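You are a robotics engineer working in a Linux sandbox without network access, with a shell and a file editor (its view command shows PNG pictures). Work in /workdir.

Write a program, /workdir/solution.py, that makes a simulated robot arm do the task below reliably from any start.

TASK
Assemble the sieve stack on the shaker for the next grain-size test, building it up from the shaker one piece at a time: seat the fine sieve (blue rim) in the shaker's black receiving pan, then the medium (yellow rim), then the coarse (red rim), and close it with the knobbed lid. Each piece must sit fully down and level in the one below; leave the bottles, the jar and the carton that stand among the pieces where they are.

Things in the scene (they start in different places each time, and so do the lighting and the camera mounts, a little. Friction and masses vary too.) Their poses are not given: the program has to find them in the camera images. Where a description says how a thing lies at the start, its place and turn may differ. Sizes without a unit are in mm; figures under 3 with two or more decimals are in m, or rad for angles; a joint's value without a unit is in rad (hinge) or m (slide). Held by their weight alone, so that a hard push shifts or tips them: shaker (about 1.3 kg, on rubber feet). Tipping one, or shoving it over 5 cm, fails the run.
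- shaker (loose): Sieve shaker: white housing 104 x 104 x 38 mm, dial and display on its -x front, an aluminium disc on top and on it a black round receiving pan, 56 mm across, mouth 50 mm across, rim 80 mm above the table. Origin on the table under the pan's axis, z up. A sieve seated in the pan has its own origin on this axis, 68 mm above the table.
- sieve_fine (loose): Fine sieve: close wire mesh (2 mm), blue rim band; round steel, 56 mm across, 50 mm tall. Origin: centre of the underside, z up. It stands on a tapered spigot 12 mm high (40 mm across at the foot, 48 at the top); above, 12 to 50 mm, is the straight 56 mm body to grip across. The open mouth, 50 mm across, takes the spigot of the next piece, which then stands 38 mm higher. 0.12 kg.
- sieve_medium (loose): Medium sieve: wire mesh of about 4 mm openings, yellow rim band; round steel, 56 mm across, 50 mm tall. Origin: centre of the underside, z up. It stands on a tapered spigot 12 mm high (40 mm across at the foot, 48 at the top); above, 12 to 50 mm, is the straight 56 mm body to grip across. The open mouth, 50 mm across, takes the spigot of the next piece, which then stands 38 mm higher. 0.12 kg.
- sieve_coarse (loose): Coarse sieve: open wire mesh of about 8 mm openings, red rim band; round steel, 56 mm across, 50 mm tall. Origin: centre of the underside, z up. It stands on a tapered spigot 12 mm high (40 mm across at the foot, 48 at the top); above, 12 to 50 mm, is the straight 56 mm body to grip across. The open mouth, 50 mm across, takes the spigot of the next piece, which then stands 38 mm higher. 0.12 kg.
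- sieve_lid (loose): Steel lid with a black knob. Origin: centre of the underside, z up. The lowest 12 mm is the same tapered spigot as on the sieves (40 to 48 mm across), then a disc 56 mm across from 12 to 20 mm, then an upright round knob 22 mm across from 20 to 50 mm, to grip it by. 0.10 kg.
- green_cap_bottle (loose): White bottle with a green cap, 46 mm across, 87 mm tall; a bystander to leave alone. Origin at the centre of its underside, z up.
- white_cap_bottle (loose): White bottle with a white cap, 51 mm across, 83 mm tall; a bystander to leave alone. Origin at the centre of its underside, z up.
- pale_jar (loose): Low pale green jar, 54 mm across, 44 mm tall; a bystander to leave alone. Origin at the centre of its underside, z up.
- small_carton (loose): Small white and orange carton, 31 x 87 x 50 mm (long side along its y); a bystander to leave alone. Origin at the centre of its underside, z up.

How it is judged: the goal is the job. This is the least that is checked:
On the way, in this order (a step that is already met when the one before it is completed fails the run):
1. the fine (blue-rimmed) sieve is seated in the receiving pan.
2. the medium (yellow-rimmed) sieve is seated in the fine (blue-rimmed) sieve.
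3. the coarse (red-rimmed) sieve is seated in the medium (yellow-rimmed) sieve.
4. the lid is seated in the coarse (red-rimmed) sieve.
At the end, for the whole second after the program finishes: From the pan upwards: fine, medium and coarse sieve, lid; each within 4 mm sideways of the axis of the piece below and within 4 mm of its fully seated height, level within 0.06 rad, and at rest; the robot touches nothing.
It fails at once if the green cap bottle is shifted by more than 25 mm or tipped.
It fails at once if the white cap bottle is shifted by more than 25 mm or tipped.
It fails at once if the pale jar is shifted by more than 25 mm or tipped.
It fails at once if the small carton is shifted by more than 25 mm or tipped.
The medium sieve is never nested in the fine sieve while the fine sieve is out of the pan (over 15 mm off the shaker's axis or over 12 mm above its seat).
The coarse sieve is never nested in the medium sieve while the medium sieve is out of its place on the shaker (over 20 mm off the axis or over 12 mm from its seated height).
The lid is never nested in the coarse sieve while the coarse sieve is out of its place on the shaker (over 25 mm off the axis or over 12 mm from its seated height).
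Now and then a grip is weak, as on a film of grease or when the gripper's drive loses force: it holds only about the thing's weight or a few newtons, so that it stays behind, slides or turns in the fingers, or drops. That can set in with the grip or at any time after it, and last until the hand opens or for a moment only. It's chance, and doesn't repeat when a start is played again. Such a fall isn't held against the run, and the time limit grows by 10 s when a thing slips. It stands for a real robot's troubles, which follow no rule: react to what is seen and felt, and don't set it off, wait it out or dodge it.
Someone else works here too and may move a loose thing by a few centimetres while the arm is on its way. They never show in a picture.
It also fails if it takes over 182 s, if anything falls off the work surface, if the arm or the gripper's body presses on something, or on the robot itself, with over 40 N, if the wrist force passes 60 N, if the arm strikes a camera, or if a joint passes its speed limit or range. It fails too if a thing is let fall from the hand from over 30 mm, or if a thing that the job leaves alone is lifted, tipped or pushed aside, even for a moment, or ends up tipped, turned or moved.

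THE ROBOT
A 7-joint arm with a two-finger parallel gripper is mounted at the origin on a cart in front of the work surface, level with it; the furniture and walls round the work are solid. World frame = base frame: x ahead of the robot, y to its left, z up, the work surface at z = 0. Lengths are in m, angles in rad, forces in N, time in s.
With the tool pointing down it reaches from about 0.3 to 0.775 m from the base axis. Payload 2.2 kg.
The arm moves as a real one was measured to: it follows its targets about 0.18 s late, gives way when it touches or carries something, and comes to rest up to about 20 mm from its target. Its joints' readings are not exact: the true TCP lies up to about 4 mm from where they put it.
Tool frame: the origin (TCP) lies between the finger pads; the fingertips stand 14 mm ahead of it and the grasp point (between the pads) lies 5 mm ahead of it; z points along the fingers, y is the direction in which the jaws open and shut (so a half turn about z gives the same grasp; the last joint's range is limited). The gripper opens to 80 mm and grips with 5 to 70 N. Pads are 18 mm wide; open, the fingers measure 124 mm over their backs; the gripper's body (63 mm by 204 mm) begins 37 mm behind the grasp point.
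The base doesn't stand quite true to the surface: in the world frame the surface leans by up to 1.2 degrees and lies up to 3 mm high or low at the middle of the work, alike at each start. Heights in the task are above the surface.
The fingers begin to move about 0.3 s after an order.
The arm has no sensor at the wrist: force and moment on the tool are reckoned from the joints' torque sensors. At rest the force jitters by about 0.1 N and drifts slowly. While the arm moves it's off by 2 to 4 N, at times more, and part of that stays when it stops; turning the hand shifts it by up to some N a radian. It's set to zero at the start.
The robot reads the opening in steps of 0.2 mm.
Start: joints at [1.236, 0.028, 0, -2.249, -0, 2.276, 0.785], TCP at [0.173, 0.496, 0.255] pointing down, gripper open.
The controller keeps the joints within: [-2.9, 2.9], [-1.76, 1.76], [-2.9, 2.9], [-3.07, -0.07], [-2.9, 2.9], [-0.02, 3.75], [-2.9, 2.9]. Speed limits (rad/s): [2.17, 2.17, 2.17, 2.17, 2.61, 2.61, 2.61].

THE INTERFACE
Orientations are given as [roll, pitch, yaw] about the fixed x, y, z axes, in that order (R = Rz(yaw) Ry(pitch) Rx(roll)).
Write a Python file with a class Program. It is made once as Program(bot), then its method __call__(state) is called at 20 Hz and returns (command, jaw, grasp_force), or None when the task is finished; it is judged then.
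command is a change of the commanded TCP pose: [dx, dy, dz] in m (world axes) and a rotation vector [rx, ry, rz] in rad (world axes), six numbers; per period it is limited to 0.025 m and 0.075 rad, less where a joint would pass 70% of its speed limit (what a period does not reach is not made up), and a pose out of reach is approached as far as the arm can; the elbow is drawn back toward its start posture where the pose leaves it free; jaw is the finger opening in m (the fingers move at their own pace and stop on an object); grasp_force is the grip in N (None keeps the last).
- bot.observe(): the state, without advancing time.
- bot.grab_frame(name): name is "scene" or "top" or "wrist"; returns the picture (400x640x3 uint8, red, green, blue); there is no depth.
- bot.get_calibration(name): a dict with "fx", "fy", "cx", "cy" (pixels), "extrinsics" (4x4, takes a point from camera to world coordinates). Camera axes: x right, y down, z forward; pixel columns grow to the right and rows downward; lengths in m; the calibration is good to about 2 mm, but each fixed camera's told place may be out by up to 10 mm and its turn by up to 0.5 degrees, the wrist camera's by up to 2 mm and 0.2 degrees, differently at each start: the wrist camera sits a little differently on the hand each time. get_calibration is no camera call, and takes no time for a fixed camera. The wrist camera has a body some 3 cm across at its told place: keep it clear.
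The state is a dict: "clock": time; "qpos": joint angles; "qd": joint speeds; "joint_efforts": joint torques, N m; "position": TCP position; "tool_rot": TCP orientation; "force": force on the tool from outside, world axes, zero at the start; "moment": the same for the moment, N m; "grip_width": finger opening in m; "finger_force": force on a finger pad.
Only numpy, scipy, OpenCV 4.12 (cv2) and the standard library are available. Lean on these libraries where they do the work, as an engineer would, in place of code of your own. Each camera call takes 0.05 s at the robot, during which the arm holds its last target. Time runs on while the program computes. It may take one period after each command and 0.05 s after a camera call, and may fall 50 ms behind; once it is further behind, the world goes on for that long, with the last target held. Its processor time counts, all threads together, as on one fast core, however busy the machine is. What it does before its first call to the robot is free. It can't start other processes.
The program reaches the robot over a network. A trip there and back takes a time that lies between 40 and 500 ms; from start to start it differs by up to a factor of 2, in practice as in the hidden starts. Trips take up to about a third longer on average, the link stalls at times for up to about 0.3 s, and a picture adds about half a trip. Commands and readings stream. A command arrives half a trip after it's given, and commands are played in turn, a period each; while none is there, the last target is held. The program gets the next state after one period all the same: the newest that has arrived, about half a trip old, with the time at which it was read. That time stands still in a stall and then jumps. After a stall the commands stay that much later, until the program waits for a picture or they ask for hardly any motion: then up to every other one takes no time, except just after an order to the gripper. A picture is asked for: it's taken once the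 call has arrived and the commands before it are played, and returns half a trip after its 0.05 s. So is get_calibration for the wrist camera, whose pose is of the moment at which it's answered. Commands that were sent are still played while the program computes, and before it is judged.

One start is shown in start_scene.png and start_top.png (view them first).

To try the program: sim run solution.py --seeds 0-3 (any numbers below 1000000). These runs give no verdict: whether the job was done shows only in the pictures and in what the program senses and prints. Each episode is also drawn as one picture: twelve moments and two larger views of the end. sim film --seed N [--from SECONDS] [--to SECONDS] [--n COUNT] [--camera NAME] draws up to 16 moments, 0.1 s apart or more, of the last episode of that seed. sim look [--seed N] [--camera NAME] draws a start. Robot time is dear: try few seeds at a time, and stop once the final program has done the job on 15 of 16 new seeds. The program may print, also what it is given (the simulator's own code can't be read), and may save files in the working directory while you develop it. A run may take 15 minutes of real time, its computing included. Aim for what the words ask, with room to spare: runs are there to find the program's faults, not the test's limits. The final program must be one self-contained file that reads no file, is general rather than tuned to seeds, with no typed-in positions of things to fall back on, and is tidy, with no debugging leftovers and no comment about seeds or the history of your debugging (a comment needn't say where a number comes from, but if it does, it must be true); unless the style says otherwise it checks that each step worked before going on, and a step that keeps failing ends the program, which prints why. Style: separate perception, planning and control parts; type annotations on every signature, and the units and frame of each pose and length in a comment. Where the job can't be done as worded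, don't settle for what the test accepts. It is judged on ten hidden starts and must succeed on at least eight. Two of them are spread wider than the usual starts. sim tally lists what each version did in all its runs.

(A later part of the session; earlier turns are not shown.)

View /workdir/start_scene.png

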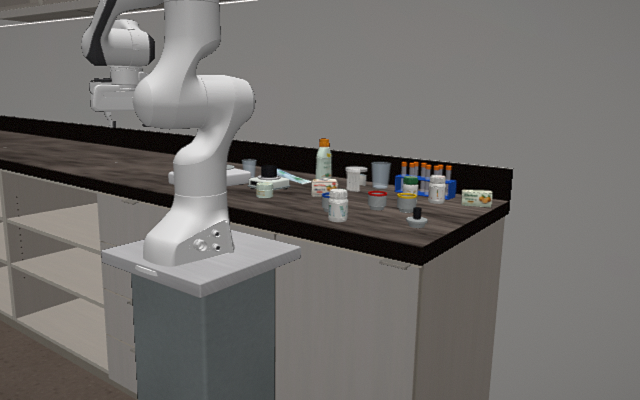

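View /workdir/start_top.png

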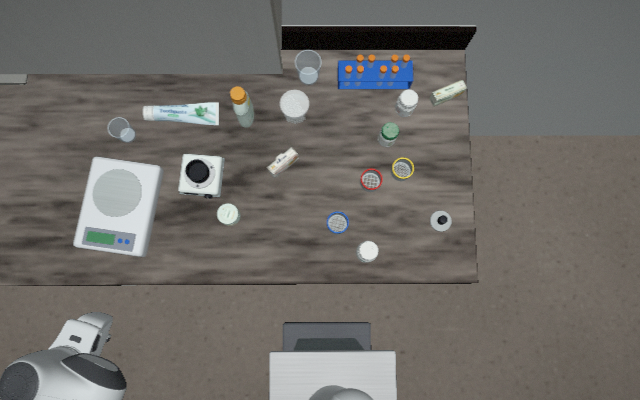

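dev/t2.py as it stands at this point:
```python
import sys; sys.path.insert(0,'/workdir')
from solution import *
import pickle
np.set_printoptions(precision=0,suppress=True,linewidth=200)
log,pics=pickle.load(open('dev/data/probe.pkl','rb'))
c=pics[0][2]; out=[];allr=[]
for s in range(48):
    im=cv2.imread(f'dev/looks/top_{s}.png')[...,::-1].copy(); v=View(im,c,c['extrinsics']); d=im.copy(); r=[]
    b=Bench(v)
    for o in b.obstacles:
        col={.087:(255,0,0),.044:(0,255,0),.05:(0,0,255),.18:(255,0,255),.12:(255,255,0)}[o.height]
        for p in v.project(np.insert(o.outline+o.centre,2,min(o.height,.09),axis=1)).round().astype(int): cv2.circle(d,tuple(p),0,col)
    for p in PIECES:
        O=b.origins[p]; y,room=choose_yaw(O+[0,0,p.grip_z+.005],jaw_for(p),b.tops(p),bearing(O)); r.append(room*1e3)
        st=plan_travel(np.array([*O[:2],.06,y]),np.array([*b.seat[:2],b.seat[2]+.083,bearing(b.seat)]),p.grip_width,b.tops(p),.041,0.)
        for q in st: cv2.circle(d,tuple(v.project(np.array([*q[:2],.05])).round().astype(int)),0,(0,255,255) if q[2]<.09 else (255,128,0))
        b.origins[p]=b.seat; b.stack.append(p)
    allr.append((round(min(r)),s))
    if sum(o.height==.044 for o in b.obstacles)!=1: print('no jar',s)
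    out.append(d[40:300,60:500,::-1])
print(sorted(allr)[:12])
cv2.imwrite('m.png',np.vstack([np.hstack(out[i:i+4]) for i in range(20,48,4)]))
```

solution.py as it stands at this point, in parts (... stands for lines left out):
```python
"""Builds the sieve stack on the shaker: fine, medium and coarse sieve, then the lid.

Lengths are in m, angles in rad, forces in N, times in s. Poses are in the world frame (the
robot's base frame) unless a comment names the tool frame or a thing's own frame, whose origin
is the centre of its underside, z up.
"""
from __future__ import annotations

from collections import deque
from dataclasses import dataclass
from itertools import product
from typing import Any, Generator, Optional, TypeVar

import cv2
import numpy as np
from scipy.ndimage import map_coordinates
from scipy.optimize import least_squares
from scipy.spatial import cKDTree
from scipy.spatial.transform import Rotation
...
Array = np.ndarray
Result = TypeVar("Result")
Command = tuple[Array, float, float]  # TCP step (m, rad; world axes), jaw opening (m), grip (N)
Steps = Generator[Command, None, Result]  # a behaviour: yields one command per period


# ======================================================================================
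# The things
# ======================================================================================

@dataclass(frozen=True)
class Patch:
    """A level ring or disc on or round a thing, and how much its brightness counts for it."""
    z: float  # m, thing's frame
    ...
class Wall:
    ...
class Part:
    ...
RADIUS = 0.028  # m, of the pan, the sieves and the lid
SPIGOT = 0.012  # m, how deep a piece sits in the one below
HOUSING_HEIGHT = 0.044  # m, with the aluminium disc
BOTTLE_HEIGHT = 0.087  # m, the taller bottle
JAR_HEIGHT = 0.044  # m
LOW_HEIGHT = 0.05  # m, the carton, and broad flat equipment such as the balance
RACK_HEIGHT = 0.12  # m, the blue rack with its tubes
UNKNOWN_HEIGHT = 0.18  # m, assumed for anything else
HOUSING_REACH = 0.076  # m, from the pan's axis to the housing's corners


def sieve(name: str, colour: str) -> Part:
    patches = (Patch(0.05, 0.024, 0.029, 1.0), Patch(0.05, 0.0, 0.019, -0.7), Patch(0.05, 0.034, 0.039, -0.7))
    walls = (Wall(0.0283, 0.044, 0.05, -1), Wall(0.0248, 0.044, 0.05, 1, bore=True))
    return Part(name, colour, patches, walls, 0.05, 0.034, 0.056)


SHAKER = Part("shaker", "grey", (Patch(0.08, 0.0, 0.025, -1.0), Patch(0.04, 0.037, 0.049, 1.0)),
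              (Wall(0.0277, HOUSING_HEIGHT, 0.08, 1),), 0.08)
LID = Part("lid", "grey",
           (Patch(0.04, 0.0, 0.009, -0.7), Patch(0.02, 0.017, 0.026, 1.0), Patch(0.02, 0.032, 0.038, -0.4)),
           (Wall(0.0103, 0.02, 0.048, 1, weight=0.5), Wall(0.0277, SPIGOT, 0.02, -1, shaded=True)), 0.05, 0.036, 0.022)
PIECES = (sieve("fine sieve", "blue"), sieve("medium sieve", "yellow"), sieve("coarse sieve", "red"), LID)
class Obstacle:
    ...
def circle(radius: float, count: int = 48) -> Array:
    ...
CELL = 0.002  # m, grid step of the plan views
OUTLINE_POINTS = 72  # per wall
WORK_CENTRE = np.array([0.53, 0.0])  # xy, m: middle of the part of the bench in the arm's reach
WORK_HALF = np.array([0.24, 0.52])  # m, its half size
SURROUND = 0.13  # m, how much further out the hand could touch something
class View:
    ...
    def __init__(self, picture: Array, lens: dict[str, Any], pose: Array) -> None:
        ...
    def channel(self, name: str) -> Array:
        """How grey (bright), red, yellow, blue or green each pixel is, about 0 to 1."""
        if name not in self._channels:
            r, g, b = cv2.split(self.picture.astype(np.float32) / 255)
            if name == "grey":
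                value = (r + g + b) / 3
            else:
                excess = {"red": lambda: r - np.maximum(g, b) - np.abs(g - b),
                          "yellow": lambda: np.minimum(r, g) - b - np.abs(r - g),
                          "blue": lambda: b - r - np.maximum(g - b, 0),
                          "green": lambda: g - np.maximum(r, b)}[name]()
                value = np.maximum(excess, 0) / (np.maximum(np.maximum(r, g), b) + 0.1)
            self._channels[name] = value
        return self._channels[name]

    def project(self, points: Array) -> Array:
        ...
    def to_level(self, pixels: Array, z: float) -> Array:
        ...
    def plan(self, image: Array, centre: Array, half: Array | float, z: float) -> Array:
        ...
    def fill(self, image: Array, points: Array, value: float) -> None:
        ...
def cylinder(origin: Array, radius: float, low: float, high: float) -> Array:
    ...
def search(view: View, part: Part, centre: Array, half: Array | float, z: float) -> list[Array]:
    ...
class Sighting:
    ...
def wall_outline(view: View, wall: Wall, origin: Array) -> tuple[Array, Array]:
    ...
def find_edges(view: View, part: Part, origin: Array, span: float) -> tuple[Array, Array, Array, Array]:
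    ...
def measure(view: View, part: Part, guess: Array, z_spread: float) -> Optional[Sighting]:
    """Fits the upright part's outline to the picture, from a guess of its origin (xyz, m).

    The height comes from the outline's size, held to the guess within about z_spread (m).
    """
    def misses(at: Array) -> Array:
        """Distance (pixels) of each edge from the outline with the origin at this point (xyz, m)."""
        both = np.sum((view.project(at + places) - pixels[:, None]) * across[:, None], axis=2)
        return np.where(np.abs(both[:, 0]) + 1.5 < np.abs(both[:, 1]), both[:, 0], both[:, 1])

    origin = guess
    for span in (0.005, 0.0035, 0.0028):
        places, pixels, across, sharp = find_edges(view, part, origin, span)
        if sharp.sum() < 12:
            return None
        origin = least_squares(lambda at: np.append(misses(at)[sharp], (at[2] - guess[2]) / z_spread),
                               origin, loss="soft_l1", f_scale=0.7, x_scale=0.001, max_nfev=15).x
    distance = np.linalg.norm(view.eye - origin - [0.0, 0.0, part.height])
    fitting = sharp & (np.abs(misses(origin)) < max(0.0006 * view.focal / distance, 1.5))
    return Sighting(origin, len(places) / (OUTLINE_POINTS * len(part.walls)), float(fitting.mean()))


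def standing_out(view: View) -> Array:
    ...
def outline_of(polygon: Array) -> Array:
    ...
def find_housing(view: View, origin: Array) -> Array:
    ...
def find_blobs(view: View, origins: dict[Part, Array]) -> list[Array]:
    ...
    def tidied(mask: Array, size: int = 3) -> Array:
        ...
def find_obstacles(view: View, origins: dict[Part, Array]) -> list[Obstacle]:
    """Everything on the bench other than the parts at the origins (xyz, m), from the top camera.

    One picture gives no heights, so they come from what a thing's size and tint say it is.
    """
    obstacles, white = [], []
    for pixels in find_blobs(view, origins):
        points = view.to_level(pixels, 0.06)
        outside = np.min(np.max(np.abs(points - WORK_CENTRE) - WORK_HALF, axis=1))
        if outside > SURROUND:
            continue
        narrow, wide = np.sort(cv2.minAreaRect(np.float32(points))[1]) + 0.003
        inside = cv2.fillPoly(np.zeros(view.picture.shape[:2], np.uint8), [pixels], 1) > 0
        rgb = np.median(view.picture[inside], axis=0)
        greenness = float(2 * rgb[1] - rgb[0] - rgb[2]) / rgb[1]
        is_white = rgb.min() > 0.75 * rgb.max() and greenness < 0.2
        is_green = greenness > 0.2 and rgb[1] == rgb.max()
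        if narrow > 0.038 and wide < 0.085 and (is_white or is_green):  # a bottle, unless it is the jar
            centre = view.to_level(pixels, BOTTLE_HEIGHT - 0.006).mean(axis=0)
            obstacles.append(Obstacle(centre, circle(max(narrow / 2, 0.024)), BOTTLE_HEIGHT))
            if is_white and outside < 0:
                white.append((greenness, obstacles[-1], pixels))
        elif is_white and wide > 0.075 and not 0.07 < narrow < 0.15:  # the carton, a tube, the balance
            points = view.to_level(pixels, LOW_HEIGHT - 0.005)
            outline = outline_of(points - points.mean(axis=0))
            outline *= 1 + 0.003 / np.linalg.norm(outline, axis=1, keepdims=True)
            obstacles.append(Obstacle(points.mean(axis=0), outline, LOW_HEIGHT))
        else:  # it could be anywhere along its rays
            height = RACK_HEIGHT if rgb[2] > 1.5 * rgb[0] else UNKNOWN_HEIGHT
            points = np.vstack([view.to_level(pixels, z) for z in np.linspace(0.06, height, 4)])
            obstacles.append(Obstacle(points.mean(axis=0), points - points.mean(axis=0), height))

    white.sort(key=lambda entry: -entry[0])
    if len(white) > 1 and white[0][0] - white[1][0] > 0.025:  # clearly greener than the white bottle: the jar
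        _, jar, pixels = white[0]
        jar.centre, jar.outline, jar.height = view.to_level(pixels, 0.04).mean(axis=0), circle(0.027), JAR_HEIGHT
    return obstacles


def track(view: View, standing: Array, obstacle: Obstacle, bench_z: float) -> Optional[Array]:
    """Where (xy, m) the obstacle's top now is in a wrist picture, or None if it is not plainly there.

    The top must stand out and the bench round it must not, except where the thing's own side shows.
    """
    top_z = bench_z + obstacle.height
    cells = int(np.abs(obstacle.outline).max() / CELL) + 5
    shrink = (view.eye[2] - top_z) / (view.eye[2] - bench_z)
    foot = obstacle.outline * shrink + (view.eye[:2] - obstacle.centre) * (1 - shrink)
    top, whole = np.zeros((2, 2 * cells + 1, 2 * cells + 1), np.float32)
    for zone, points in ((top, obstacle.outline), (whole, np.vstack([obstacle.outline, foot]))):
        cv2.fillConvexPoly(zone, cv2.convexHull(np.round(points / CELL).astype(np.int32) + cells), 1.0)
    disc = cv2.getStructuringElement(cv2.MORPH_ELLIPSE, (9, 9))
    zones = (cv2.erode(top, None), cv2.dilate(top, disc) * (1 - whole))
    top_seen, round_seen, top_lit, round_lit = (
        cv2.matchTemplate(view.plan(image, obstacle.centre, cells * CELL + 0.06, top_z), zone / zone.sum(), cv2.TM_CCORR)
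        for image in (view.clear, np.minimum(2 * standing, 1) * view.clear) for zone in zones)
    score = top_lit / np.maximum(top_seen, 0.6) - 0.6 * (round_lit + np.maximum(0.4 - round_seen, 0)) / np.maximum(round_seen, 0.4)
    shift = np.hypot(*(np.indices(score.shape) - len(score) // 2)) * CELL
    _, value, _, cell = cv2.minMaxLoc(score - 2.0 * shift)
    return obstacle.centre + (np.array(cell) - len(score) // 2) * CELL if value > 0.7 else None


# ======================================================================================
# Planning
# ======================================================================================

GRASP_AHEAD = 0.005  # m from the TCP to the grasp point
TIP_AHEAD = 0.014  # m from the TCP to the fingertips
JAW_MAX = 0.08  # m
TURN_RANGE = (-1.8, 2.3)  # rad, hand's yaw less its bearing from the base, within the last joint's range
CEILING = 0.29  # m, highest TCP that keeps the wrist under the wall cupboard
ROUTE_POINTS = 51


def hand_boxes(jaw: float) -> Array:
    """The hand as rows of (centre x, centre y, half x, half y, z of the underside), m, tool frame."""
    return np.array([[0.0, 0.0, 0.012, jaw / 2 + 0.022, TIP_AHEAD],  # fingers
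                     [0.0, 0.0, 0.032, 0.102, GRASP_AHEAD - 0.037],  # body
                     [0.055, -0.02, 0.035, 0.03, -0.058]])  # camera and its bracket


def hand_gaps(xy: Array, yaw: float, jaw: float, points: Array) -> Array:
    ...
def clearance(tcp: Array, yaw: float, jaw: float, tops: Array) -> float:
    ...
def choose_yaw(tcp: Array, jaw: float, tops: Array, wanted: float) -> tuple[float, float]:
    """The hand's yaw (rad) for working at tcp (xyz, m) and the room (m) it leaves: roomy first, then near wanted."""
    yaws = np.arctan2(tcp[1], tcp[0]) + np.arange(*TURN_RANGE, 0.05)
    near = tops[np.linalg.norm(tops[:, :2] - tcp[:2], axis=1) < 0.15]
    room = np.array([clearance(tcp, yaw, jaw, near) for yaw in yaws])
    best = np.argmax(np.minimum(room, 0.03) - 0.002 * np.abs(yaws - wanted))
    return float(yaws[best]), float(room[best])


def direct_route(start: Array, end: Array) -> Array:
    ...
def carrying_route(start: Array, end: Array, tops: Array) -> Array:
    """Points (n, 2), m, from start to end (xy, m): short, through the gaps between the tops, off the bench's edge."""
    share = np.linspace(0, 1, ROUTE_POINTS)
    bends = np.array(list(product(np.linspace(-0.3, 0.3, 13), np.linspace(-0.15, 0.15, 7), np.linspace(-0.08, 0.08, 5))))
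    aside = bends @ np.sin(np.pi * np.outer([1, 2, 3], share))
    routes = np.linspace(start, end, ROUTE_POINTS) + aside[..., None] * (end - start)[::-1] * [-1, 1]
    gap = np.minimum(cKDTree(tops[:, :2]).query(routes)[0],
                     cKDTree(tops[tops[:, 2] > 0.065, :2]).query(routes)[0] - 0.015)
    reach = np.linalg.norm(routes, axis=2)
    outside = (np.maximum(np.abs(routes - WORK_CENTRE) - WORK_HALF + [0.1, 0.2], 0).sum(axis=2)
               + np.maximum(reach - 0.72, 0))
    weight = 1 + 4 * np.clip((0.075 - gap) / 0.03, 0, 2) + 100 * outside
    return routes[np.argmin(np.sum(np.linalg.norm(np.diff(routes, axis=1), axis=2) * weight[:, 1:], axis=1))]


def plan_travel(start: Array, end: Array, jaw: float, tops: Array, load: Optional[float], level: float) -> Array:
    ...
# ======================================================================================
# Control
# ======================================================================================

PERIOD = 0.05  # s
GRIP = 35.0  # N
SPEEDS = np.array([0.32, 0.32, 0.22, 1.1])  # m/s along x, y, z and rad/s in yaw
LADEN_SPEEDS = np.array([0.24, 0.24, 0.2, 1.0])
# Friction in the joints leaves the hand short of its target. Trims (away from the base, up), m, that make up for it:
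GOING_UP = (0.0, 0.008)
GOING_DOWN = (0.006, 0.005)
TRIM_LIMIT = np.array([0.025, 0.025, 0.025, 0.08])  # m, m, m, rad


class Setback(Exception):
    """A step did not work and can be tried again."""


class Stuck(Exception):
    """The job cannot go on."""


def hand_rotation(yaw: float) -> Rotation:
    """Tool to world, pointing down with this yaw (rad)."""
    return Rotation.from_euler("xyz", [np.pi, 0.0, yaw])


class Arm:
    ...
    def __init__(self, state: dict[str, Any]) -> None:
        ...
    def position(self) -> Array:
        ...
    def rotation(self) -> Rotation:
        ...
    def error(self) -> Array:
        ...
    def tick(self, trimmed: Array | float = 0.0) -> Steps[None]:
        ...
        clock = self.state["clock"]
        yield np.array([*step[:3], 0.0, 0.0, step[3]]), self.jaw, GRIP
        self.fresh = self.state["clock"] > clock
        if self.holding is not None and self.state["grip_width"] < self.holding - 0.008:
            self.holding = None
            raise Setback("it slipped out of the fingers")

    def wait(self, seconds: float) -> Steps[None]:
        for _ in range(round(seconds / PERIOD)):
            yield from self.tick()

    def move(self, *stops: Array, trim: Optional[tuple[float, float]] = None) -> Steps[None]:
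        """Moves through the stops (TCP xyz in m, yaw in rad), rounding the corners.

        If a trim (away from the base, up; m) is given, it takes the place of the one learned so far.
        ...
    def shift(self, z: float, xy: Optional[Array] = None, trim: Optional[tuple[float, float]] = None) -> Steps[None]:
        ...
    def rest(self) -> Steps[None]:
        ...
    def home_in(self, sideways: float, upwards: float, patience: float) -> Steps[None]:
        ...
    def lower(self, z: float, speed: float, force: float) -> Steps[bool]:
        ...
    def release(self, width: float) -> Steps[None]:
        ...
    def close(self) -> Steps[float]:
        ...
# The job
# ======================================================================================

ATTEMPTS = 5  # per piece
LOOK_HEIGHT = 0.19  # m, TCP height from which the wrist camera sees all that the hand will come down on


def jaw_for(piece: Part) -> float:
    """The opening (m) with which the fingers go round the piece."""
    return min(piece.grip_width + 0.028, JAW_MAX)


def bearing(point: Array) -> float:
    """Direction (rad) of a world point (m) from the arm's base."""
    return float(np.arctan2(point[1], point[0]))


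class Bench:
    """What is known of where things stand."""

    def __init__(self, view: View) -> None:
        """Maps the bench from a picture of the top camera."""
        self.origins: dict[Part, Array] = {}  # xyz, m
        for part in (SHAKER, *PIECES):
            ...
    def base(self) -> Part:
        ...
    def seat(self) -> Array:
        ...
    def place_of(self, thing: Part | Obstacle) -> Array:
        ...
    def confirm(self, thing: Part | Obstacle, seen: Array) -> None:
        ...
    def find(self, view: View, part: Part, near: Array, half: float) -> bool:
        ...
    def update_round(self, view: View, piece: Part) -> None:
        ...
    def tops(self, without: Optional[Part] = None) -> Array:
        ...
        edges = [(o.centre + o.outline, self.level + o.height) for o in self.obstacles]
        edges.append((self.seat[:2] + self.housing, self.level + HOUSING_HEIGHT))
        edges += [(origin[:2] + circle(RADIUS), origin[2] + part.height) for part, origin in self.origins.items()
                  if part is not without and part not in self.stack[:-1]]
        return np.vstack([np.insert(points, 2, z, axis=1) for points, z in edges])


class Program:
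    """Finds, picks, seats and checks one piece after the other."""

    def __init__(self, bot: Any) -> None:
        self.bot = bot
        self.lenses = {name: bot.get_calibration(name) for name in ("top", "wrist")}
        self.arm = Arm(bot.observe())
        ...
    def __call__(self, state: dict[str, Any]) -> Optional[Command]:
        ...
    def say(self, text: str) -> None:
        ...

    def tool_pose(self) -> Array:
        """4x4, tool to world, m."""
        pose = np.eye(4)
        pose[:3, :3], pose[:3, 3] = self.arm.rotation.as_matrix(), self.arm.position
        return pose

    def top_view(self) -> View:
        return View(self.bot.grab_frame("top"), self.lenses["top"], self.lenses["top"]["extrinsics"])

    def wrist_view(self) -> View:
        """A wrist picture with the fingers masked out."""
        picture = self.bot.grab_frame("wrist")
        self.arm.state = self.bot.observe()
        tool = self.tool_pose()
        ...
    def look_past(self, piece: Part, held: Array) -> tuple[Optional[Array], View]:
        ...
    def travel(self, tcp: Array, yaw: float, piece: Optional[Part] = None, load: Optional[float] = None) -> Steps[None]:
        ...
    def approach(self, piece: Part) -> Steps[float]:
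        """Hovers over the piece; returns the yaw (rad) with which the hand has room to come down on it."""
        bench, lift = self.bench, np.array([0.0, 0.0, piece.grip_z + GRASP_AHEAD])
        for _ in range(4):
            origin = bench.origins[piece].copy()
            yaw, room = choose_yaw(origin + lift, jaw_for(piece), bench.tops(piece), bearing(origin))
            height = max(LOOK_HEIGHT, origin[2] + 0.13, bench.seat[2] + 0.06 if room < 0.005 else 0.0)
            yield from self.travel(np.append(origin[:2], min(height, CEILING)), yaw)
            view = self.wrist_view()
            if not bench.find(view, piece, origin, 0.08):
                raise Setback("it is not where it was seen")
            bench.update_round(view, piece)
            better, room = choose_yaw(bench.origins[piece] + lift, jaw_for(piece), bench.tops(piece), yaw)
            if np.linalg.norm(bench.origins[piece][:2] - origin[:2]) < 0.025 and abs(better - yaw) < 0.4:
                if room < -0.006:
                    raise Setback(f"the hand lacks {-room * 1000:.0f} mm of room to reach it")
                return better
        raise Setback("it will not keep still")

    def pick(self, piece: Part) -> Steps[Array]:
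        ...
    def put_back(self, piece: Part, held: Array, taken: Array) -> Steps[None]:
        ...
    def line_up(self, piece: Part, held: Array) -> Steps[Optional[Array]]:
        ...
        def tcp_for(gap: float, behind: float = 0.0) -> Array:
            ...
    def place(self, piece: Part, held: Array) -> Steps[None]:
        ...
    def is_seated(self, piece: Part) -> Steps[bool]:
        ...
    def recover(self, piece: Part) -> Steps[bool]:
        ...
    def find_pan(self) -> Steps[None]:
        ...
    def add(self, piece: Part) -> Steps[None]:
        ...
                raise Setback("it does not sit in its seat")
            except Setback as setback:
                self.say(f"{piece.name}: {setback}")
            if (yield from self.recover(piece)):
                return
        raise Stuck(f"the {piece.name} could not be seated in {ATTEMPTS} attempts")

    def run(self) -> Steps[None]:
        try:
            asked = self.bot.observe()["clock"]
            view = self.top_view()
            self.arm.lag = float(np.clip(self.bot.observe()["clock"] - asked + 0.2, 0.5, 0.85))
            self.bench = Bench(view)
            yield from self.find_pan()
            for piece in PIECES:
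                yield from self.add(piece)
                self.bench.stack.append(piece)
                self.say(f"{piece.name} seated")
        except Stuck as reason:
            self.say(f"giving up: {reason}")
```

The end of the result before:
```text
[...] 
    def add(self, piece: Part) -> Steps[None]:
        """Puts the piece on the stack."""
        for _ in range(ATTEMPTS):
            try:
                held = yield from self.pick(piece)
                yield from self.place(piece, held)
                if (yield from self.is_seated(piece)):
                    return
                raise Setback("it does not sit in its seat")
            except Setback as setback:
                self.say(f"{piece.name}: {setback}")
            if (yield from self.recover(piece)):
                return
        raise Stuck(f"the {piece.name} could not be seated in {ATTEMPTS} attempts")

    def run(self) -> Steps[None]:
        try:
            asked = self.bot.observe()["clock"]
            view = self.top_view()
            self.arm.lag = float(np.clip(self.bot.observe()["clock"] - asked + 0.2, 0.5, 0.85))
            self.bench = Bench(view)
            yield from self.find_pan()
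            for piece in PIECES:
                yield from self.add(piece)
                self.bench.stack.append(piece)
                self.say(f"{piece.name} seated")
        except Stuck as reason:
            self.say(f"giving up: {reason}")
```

```bash
cd /workdir; python3 - <<'E'
s=open('solution.py').read()
def rep(a,b):
    global s
    assert s.count(a)==1,(s.count(a),a)
    s=s.replace(a,b)
def cut(a,b):
    global s
    i=s.index(a); j=s.index(b,i); t=s[i:j]; s=s[:i]+s[j:]; return t
BAR="# "+"="*86+"\n"
exc=cut("class Setback","def hand_rotation")
bench=cut("class Bench:","class Program:")
helpers=cut("def jaw_for","class Program:")
rep(BAR+"# The things",exc+BAR+"# The things")
rep(BAR+"# Planning",bench+BAR+"# Planning")
rep("def hand_boxes",helpers+"def hand_boxes")
rep("yaws = np.arctan2(tcp[1], tcp[0]) +","yaws = bearing(tcp) +")
i=s.index('            if name == "grey":'); j=s.index("            self._channels[name] = value")
s=s[:i]+'''            if name == "red":
                excess = r - np.maximum(g, b) - np.abs(g - b)
            elif name == "yellow":
                excess = np.minimum(r, g) - b - np.abs(r - g)
            elif name == "blue":
                excess = b - r - np.maximum(g - b, 0)
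            else:
                excess = g - np.maximum(r, b)
            brightest = np.maximum(np.maximum(r, g), b)
            value = (r + g + b) / 3 if name == "grey" else np.maximum(excess, 0) / (brightest + 0.1)
'''+s[j:]
rep('''    origin = guess
    for span''','''    def residuals(at: Array) -> Array:
        """The sharp edges' misses, and how far the height of this origin (xyz, m) is from the guess."""
        return np.append(misses(at)[sharp], (at[2] - guess[2]) / z_spread)

    origin = guess
    for span''')
rep('''least_squares(lambda at: np.append(misses(at)[sharp], (at[2] - guess[2]) / z_spread),
                               origin, loss''','least_squares(residuals, origin, loss')
rep("white.sort(key=lambda entry: -entry[0])","white.sort(key=itemgetter(0), reverse=True)")
rep("from typing import","from operator import itemgetter\nfrom typing import")
rep('''    top_seen, round_seen, top_lit, round_lit = (
        cv2.matchTemplate(view.plan(image, obstacle.centre, cells * CELL + 0.06, top_z), zone / zone.sum(), cv2.TM_CCORR)
        for image in (view.clear, np.minimum(2 * standing, 1) * view.clear) for zone in zones)
    score = top_lit / np.maximum(top_seen, 0.6) - 0.6 * (round_lit + np.maximum(0.4 - round_seen, 0)) / np.maximum(round_seen, 0.4)
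''','''    plans = [view.plan(image, obstacle.centre, cells * CELL + 0.06, top_z)
             for image in (view.clear, np.minimum(2 * standing, 1) * view.clear)]
    top_seen, round_seen, top_lit, round_lit = (
        cv2.matchTemplate(plan, zone / zone.sum(), cv2.TM_CCORR) for plan in plans for zone in zones)
    round_doubt = (round_lit + np.maximum(0.4 - round_seen, 0)) / np.maximum(round_seen, 0.4)
    score = top_lit / np.maximum(top_seen, 0.6) - 0.6 * round_doubt
''')
rep("np.array(list(product(np.linspace(-0.3, 0.3, 13), np.linspace(-0.15, 0.15, 7), np.linspace(-0.08, 0.08, 5))))","np.array([*product(np.linspace(-0.3, 0.3, 13), np.linspace(-0.15, 0.15, 7), np.linspace(-0.08, 0.08, 5))])")
rep("if room < 0.005 else 0.0","if room < 0.015 else 0.0")
rep("def sieve(name: str, colour: str) -> Part:\n",'def sieve(name: str, colour: str) -> Part:\n    """A sieve, known by its coloured rim band."""\n')
rep("LADEN_SPEEDS = np.array([0.24, 0.24, 0.2, 1.0])","LADEN_SPEEDS = np.array([0.24, 0.24, 0.2, 1.0])  # the same with a piece in the hand")
rep('''    def top_view(self) -> View:
''','''    def top_view(self) -> View:
        """A picture of the top camera."""
''')
rep('''    def run(self) -> Steps[None]:
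''','''    def run(self) -> Steps[None]:
        """The whole job."""
''')
rep('''    def wait(self, seconds: float) -> Steps[None]:
''','''    def wait(self, seconds: float) -> Steps[None]:
        """Holds the reference."""
''')
rep("            self.arm.lag = float(np.clip(self.bot.observe()[\"clock\"] - asked + 0.2, 0.5, 0.85))\n","            trip = self.bot.observe()[\"clock\"] - asked  # s, shows how slow the link is\n            self.arm.lag = float(np.clip(trip + 0.2, 0.5, 0.85))\n")
rep('''is the centre of its underside, z up.
"""''','''is the centre of its underside, z up.

The top camera gives a rough map. The wrist camera then measures each piece, what stands round
it, how it sits in the fingers, and the rim it goes into. A piece counts as seated when both the
height at which it stops and a picture taken after letting go say so.
"""''')
open('solution.py','w').write(s)
import ast
t=ast.parse(s)
for n in ast.walk(t):
    if isinstance(n,ast.FunctionDef) and (n.returns is None or any(a.annotation is None and a.arg!='self' for a in n.args.args)): print('unannotated',n.name)
    if isinstance(n,ast.Lambda): print('lambda',n.lineno)
print(max(map(len,s.splitlines())),len(s.splitlines()))
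E
python3 dev/t2.py; sim run solution.py --seeds 1000-1007
```

```text
120 980
no jar 20
[(5, 40), (10, 24), (16, 37), (17, 5), (17, 14), (17, 20), (19, 4), (19, 36), (20, 11), (20, 35), (21, 29), (22, 13)]
seed 1000: ran (84.43 s, 1.32 s of it while the program computed)
  peaks (forces smoothed over 0.04 s; joint_speed as a share of its limit): {'wrist_N': 5.69, 'joint_speed': 0.49}; upsets: ['sieve_fine was moved 30 mm at 3.3 s']
  printed:
      24.4 s  fine sieve seated
      45.4 s  medium sieve seated
      64.1 s  coarse sieve seated
      83.0 s  lid seated
seed 1001: ran (82.33 s, 1.19 s of it while the program computed)
  peaks (forces smoothed over 0.04 s; joint_speed as a share of its limit): {'wrist_N': 7.38, 'joint_speed': 0.39}; upsets: ['sieve_fine was moved 31 mm at 3.8 s']
  printed:
      25.1 s  fine sieve seated
      46.0 s  medium sieve seated
      62.2 s  coarse sieve seated
      80.9 s  lid seated
seed 1002: ran (75.93 s, 0.97 s of it while the program computed)
  peaks (forces smoothed over 0.04 s; joint_speed as a share of its limit): {'wrist_N': 7.84, 'joint_speed': 0.48}
  printed:
      21.9 s  fine sieve seated
      40.1 s  medium sieve seated
      57.8 s  coarse sieve seated
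      74.5 s  lid seated
seed 1003: ran (85.88 s, 1.25 s of it while the program computed)
  peaks (forces smoothed over 0.04 s; joint_speed as a share of its limit): {'wrist_N': 6.79, 'joint_speed': 0.44}; upsets: ['sieve_fine was moved 34 mm at 6.0 s']
  printed:
      26.6 s  fine sieve seated
      47.6 s  medium sieve seated
      65.4 s  coarse sieve seated
      84.5 s  lid seated
seed 1004: ran (96.36 s, 1.32 s of it while the program computed)
  peaks (forces smoothed over 0.04 s; joint_speed as a share of its limit): {'wrist_N': 5.65, 'joint_speed': 0.41}; upsets: ['sieve_fine was moved 32 mm at 6.8 s']
  printed:
      31.2 s  fine sieve seated
      51.2 s  medium sieve seated
      72.3 s  coarse sieve seated
      94.9 s  lid seated
seed 1005: ran (80.46 s, 1.11 s of it while the program computed)
  peaks (forces smoothed over 0.04 s; joint_speed as a share of its limit): {'wrist_N': 7.09, 'joint_speed': 0.46}
  printed:
      25.1 s  fine sieve seated
      42.3 s  medium sieve seated
      60.1 s  coarse sieve seated
      79.0 s  lid seated
seed 1006: ran (82.22 s, 0.85 s of it while the program computed)
  peaks (forces smoothed over 0.04 s; joint_speed as a share of its limit): {'wrist_N': 7.66, 'joint_speed': 0.49}; upsets: ['sieve_fine was moved 27 mm at 6.0 s']
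  printed:
      24.7 s  fine sieve seated
      41.9 s  medium sieve seated
      62.8 s  coarse sieve seated
      80.8 s  lid seated
seed 1007: ran (84.67 s, 1.11 s of it while the program computed)
  peaks (forces smoothed over 0.04 s; joint_speed as a share of its limit): {'wrist_N': 6.5, 'joint_speed': 0.39}; upsets: ['sieve_fine was moved 19 mm at 7.6 s']
  printed:
      29.7 s  fine sieve seated
      47.5 s  medium sieve seated
      65.1 s  coarse sieve seated
      83.3 s  lid seated
seed 1000 drawn, picture: /workdir/pics/film_35_1000.png
seed 1001 drawn, picture: /workdir/pics/film_35_1001.png
seed 1002 drawn, picture: /workdir/pics/film_35_1002.png
seed 1003 drawn, picture: /workdir/pics/film_35_1003.png
seed 1004 drawn, picture: /workdir/pics/film_35_1004.png
seed 1005 drawn, picture: /workdir/pics/film_35_1005.png
seed 1006 drawn, picture: /workdir/pics/film_35_1006.png
seed 1007 drawn, picture: /workdir/pics/film_35_1007.png
8 run
```

```bash
cd /workdir; sim run solution.py --seeds 1008-1015 | grep -v drawn; sim tally
cat > dev/ends.py <<'E'
import cv2,glob,sys,numpy as np,subprocess,os
o=[]
for s in range(int(sys.argv[1]),int(sys.argv[1])+8):
    f=sorted(glob.glob(f'pics/film_*_{s}.png'))[-1]; im=cv2.imread(f)[675:]
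    p=subprocess.run(['sim','look','--seed',str(s),'--camera','top'],capture_output=True,text=True).stdout.split()[-1]
    st=cv2.resize(cv2.imread(p)[:,53:587],(600,450)); 
    row=np.hstack([im[20:380,170:560],st[20:380,110:560],im[20:380,710:1160]]); cv2.putText(row,str(s),(5,25),0,.8,(0,255,255),2); o.append(cv2.resize(row,None,fx=.75,fy=.75,interpolation=cv2.INTER_AREA))
cv2.imwrite(sys.argv[2],np.vstack([np.hstack(o[i:i+2]) for i in range(0,8,2)]))
E
python3 dev/ends.py 1000 m.png; python3 dev/ends.py 1008 m2.png
```

View /workdir/m.png

View /workdir/m2.png

```text
seed 1008: ran (112.93 s, 1.3 s of it while the program computed)
  peaks (forces smoothed over 0.04 s; joint_speed as a share of its limit): {'wrist_N': 6.29, 'joint_speed': 0.4}; upsets: ['sieve_fine was moved 19 mm at 4.0 s']
  printed:
      23.1 s  fine sieve seated
      41.2 s  medium sieve seated
      59.5 s  coarse sieve seated
      70.0 s  lid: it slipped out of the fingers
      85.9 s  lid: the grip is weak
     111.5 s  lid seated
seed 1009: ran (93.65 s, 0.83 s of it while the program computed)
  peaks (forces smoothed over 0.04 s; joint_speed as a share of its limit): {'wrist_N': 6.54, 'joint_speed': 0.57}; upsets: ['sieve_fine was moved 32 mm at 5.8 s']
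  printed:
      27.9 s  fine sieve seated
      49.7 s  medium sieve seated
      72.1 s  coarse sieve seated
      92.2 s  lid seated
seed 1010: ran (109.42 s, 1.0 s of it while the program computed)
  peaks (forces smoothed over 0.04 s; joint_speed as a share of its limit): {'wrist_N': 7.82, 'joint_speed': 0.41}
  printed:
      18.9 s  fine sieve: the grip is weak
      43.4 s  fine sieve seated
      64.8 s  medium sieve seated
      84.6 s  coarse sieve seated
     107.9 s  lid seated
seed 1011: ran (96.42 s, 1.37 s of it while the program computed)
  peaks (forces smoothed over 0.04 s; joint_speed as a share of its limit): {'wrist_N': 8.35, 'joint_speed': 0.48}; upsets: ['sieve_fine was moved 32 mm at 6.4 s']
  printed:
      28.5 s  fine sieve seated
      48.1 s  medium sieve seated
      70.8 s  coarse sieve seated
      95.0 s  lid seated
seed 1012: ran (80.43 s, 1.18 s of it while the program computed)
  peaks (forces smoothed over 0.04 s; joint_speed as a share of its limit): {'wrist_N': 9.54, 'joint_speed': 0.34}
  printed:
      25.1 s  fine sieve seated
      43.8 s  medium sieve seated
      61.1 s  coarse sieve seated
      79.0 s  lid seated
seed 1013: ran (92.82 s, 1.07 s of it while the program computed)
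  peaks (forces smoothed over 0.04 s; joint_speed as a share of its limit): {'wrist_N': 7.0, 'joint_speed': 0.39}; upsets: ['sieve_fine was moved 30 mm at 3.3 s']
  printed:
      27.4 s  fine sieve seated
      48.0 s  medium sieve seated
      70.0 s  coarse sieve seated
      91.3 s  lid seated
seed 1014: ran (94.39 s, 1.07 s of it while the program computed)
  peaks (forces smoothed over 0.04 s; joint_speed as a share of its limit): {'wrist_N': 6.16, 'joint_speed': 0.37}
  printed:
      22.2 s  fine sieve seated
      34.1 s  medium sieve: the grip is weak
      54.3 s  medium sieve seated
      75.8 s  coarse sieve seated
      93.0 s  lid seated
seed 1015: ran (88.68 s, 1.03 s of it while the program computed)
  peaks (forces smoothed over 0.04 s; joint_speed as a share of its limit): {'wrist_N': 12.0, 'joint_speed': 0.44}; upsets: ['sieve_fine was moved 29 mm at 7.9 s']
  printed:
      28.7 s  fine sieve seated
      48.3 s  medium sieve seated
      68.2 s  coarse sieve seated
      87.2 s  lid seated
8 run
version 1, dev/probe.py: 1 runs, on seeds 0; peak wrist force 1 N, highest fall 0 mm, largest shift of a thing to be left alone 0 mm
version 2, dev/rec.py: 1 runs, on seeds 0; peak wrist force 6 N, highest fall 0 mm, largest shift of a thing to be left alone 0 mm
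version 3, dev/rec.py: 4 runs, on seeds 1-4; peak wrist force 15 N, highest fall 631 mm, largest shift of a thing to be left alone 22 mm
version 4, dev/rec.py: 4 runs, on seeds 5-8; peak wrist force 10 N, highest fall 851 mm, largest shift of a thing to be left alone 38 mm
version 5, dev/rec.py: 1 runs, on seeds 0; peak wrist force 2 N, highest fall 87 mm, largest shift of a thing to be left alone 0 mm
version 6, dev/rec.py: 4 runs, on seeds 2-3,5,14; peak wrist force 9 N, highest fall 0 mm, largest shift of a thing to be left alone 0 mm
version 7, dev/rec.py: 8 runs, on seeds 13,20,24,34,40,45,100-101; peak wrist force 11 N, highest fall 0 mm, largest shift of a thing to be left alone 0 mm
version 8, dev/rec.py: 4 runs, on seeds 6-8,45; peak wrist force 10 N, highest fall 26 mm, largest shift of a thing to be left alone 0 mm
version 9, solution.py as it stands: 16 runs, on seeds 1000-1015; peak wrist force 12 N, highest fall 0 mm, largest shift of a thing to be left alone 0 mm
```

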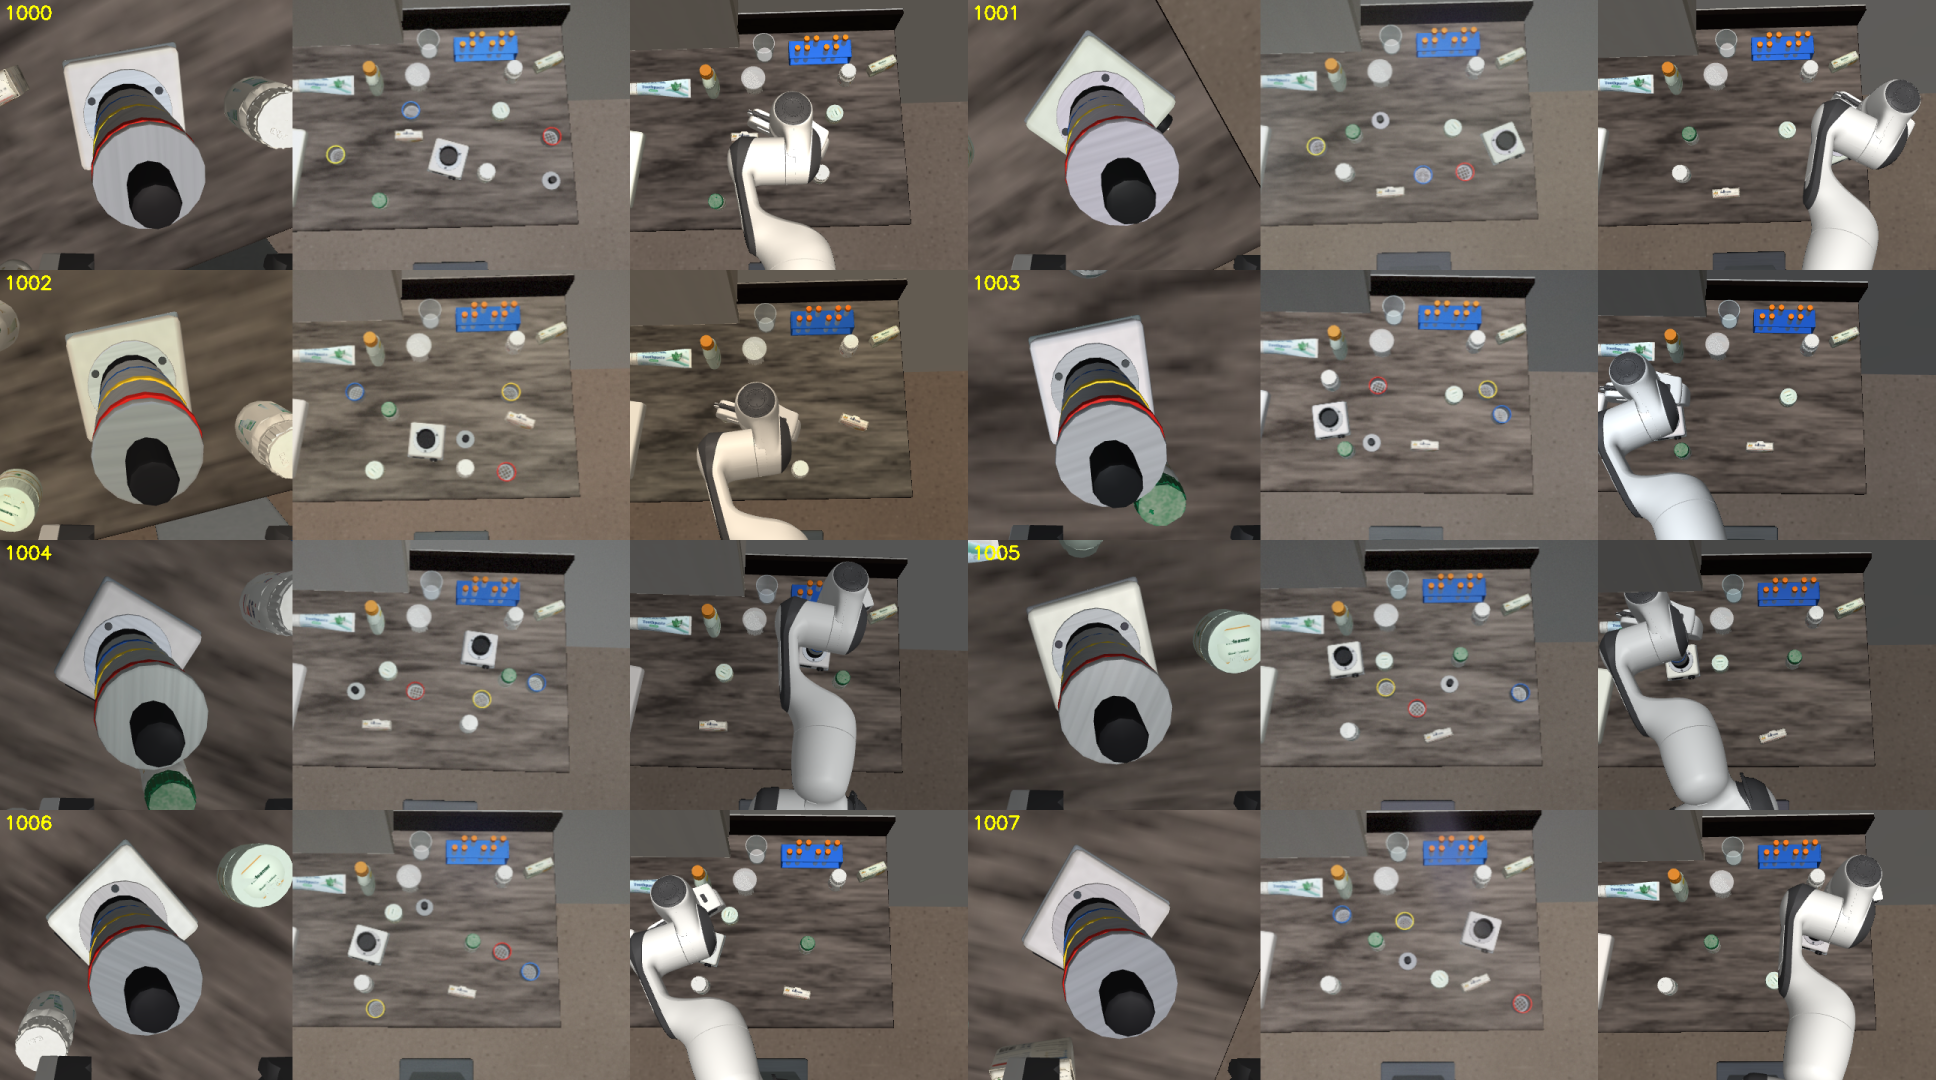

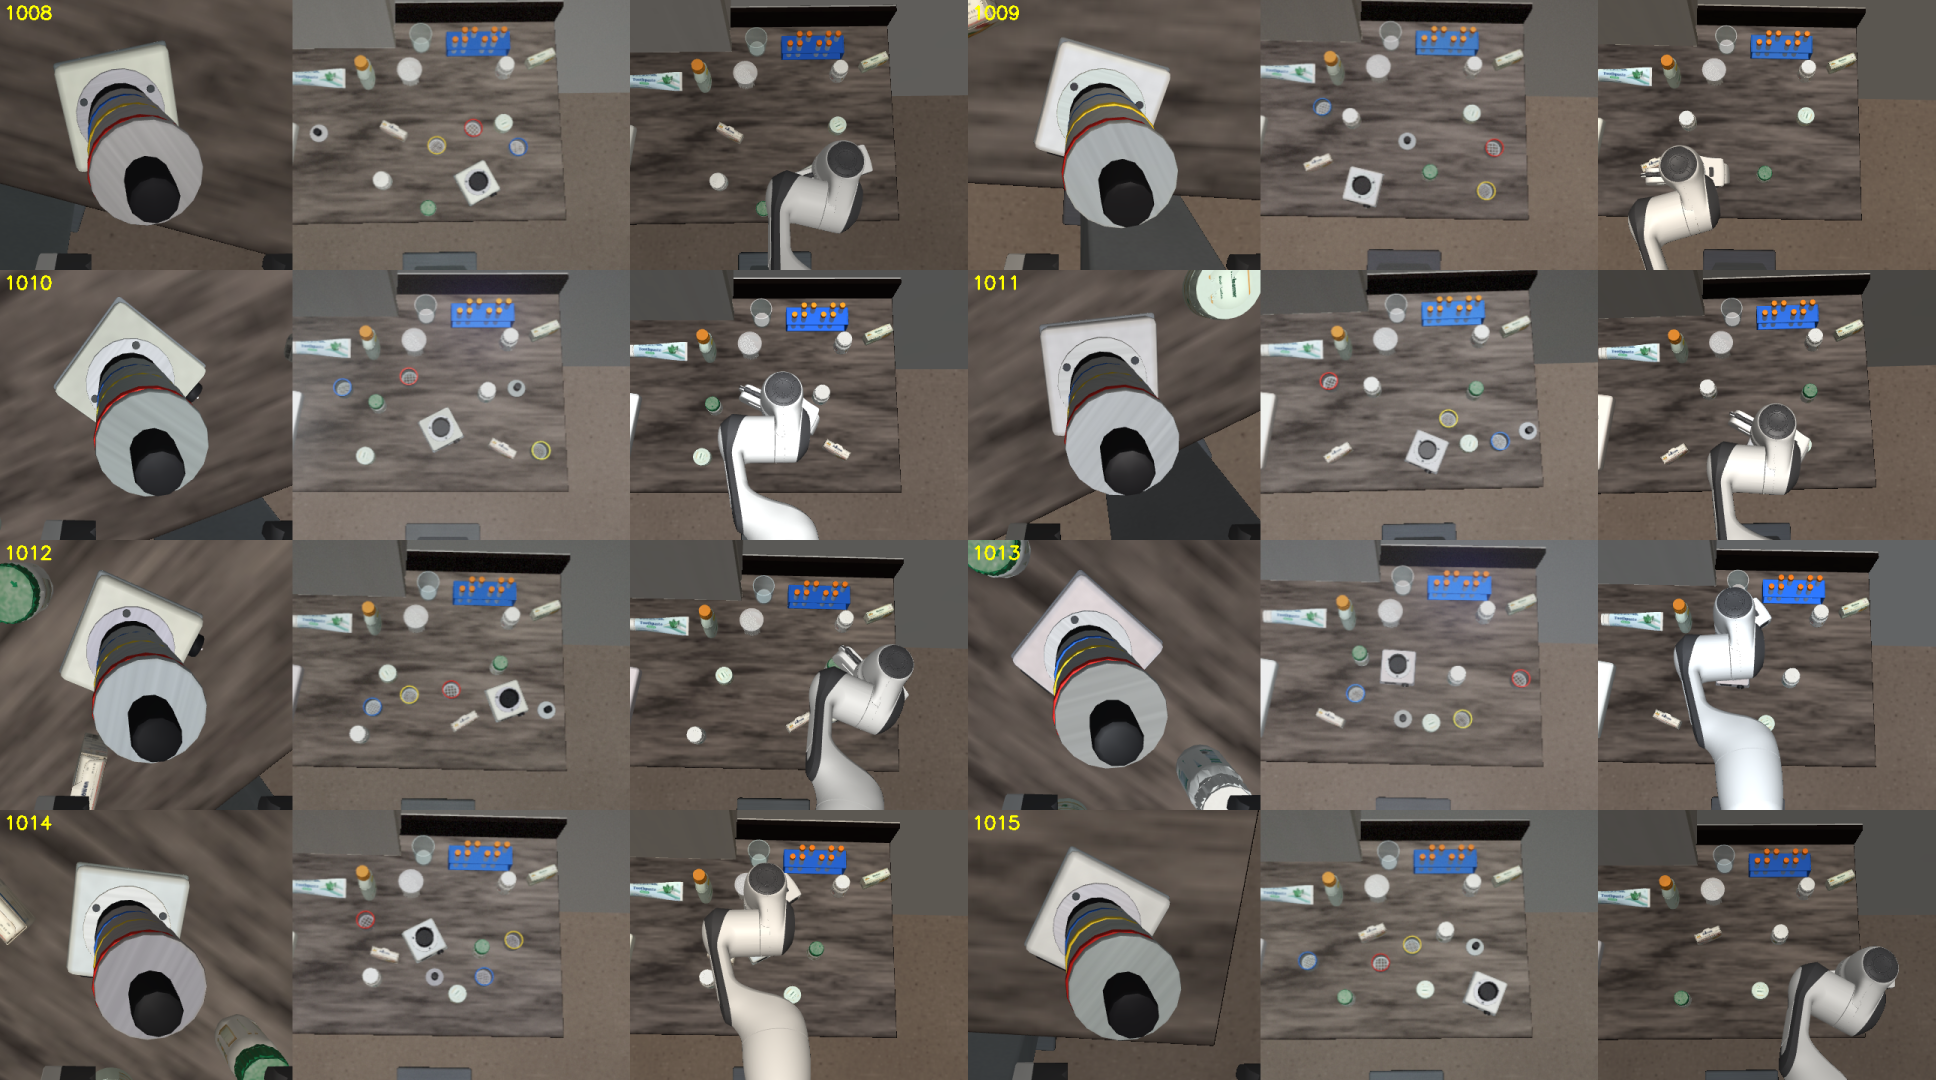

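View /workdir/pics/film_6_3.png

```bash
cd /workdir; rm -f m.png m2.png; grep -nE "DBG|DEBUG|seed|open\(|pickle" solution.py; grep -n "height = max(LOOK_HEIGHT\|> 0.07\]" solution.py; sim tally | tail -1
```

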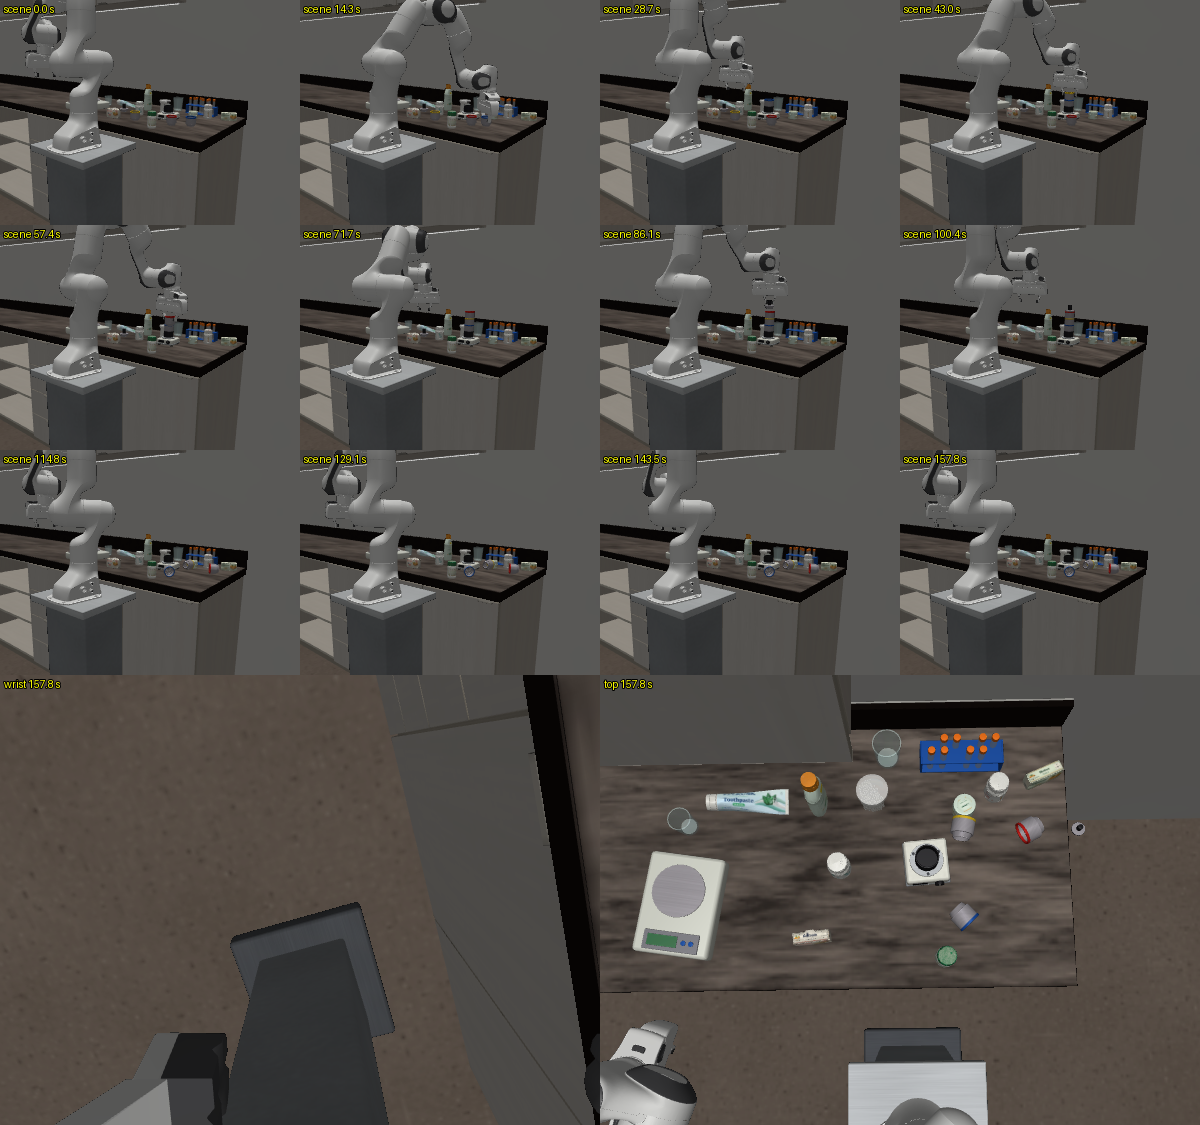

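```text
798:            height = max(LOOK_HEIGHT, origin[2] + 0.13, bench.seat[2] + 0.06 if room < 0.015 else 0.0)
936:                      if np.linalg.norm(origin[:2] - bench.seat[:2]) > 0.07]
version 9, solution.py as it stands: 16 runs, on seeds 1000-1015; peak wrist force 12 N, highest fall 0 mm, largest shift of a thing to be left alone 0 mm
```

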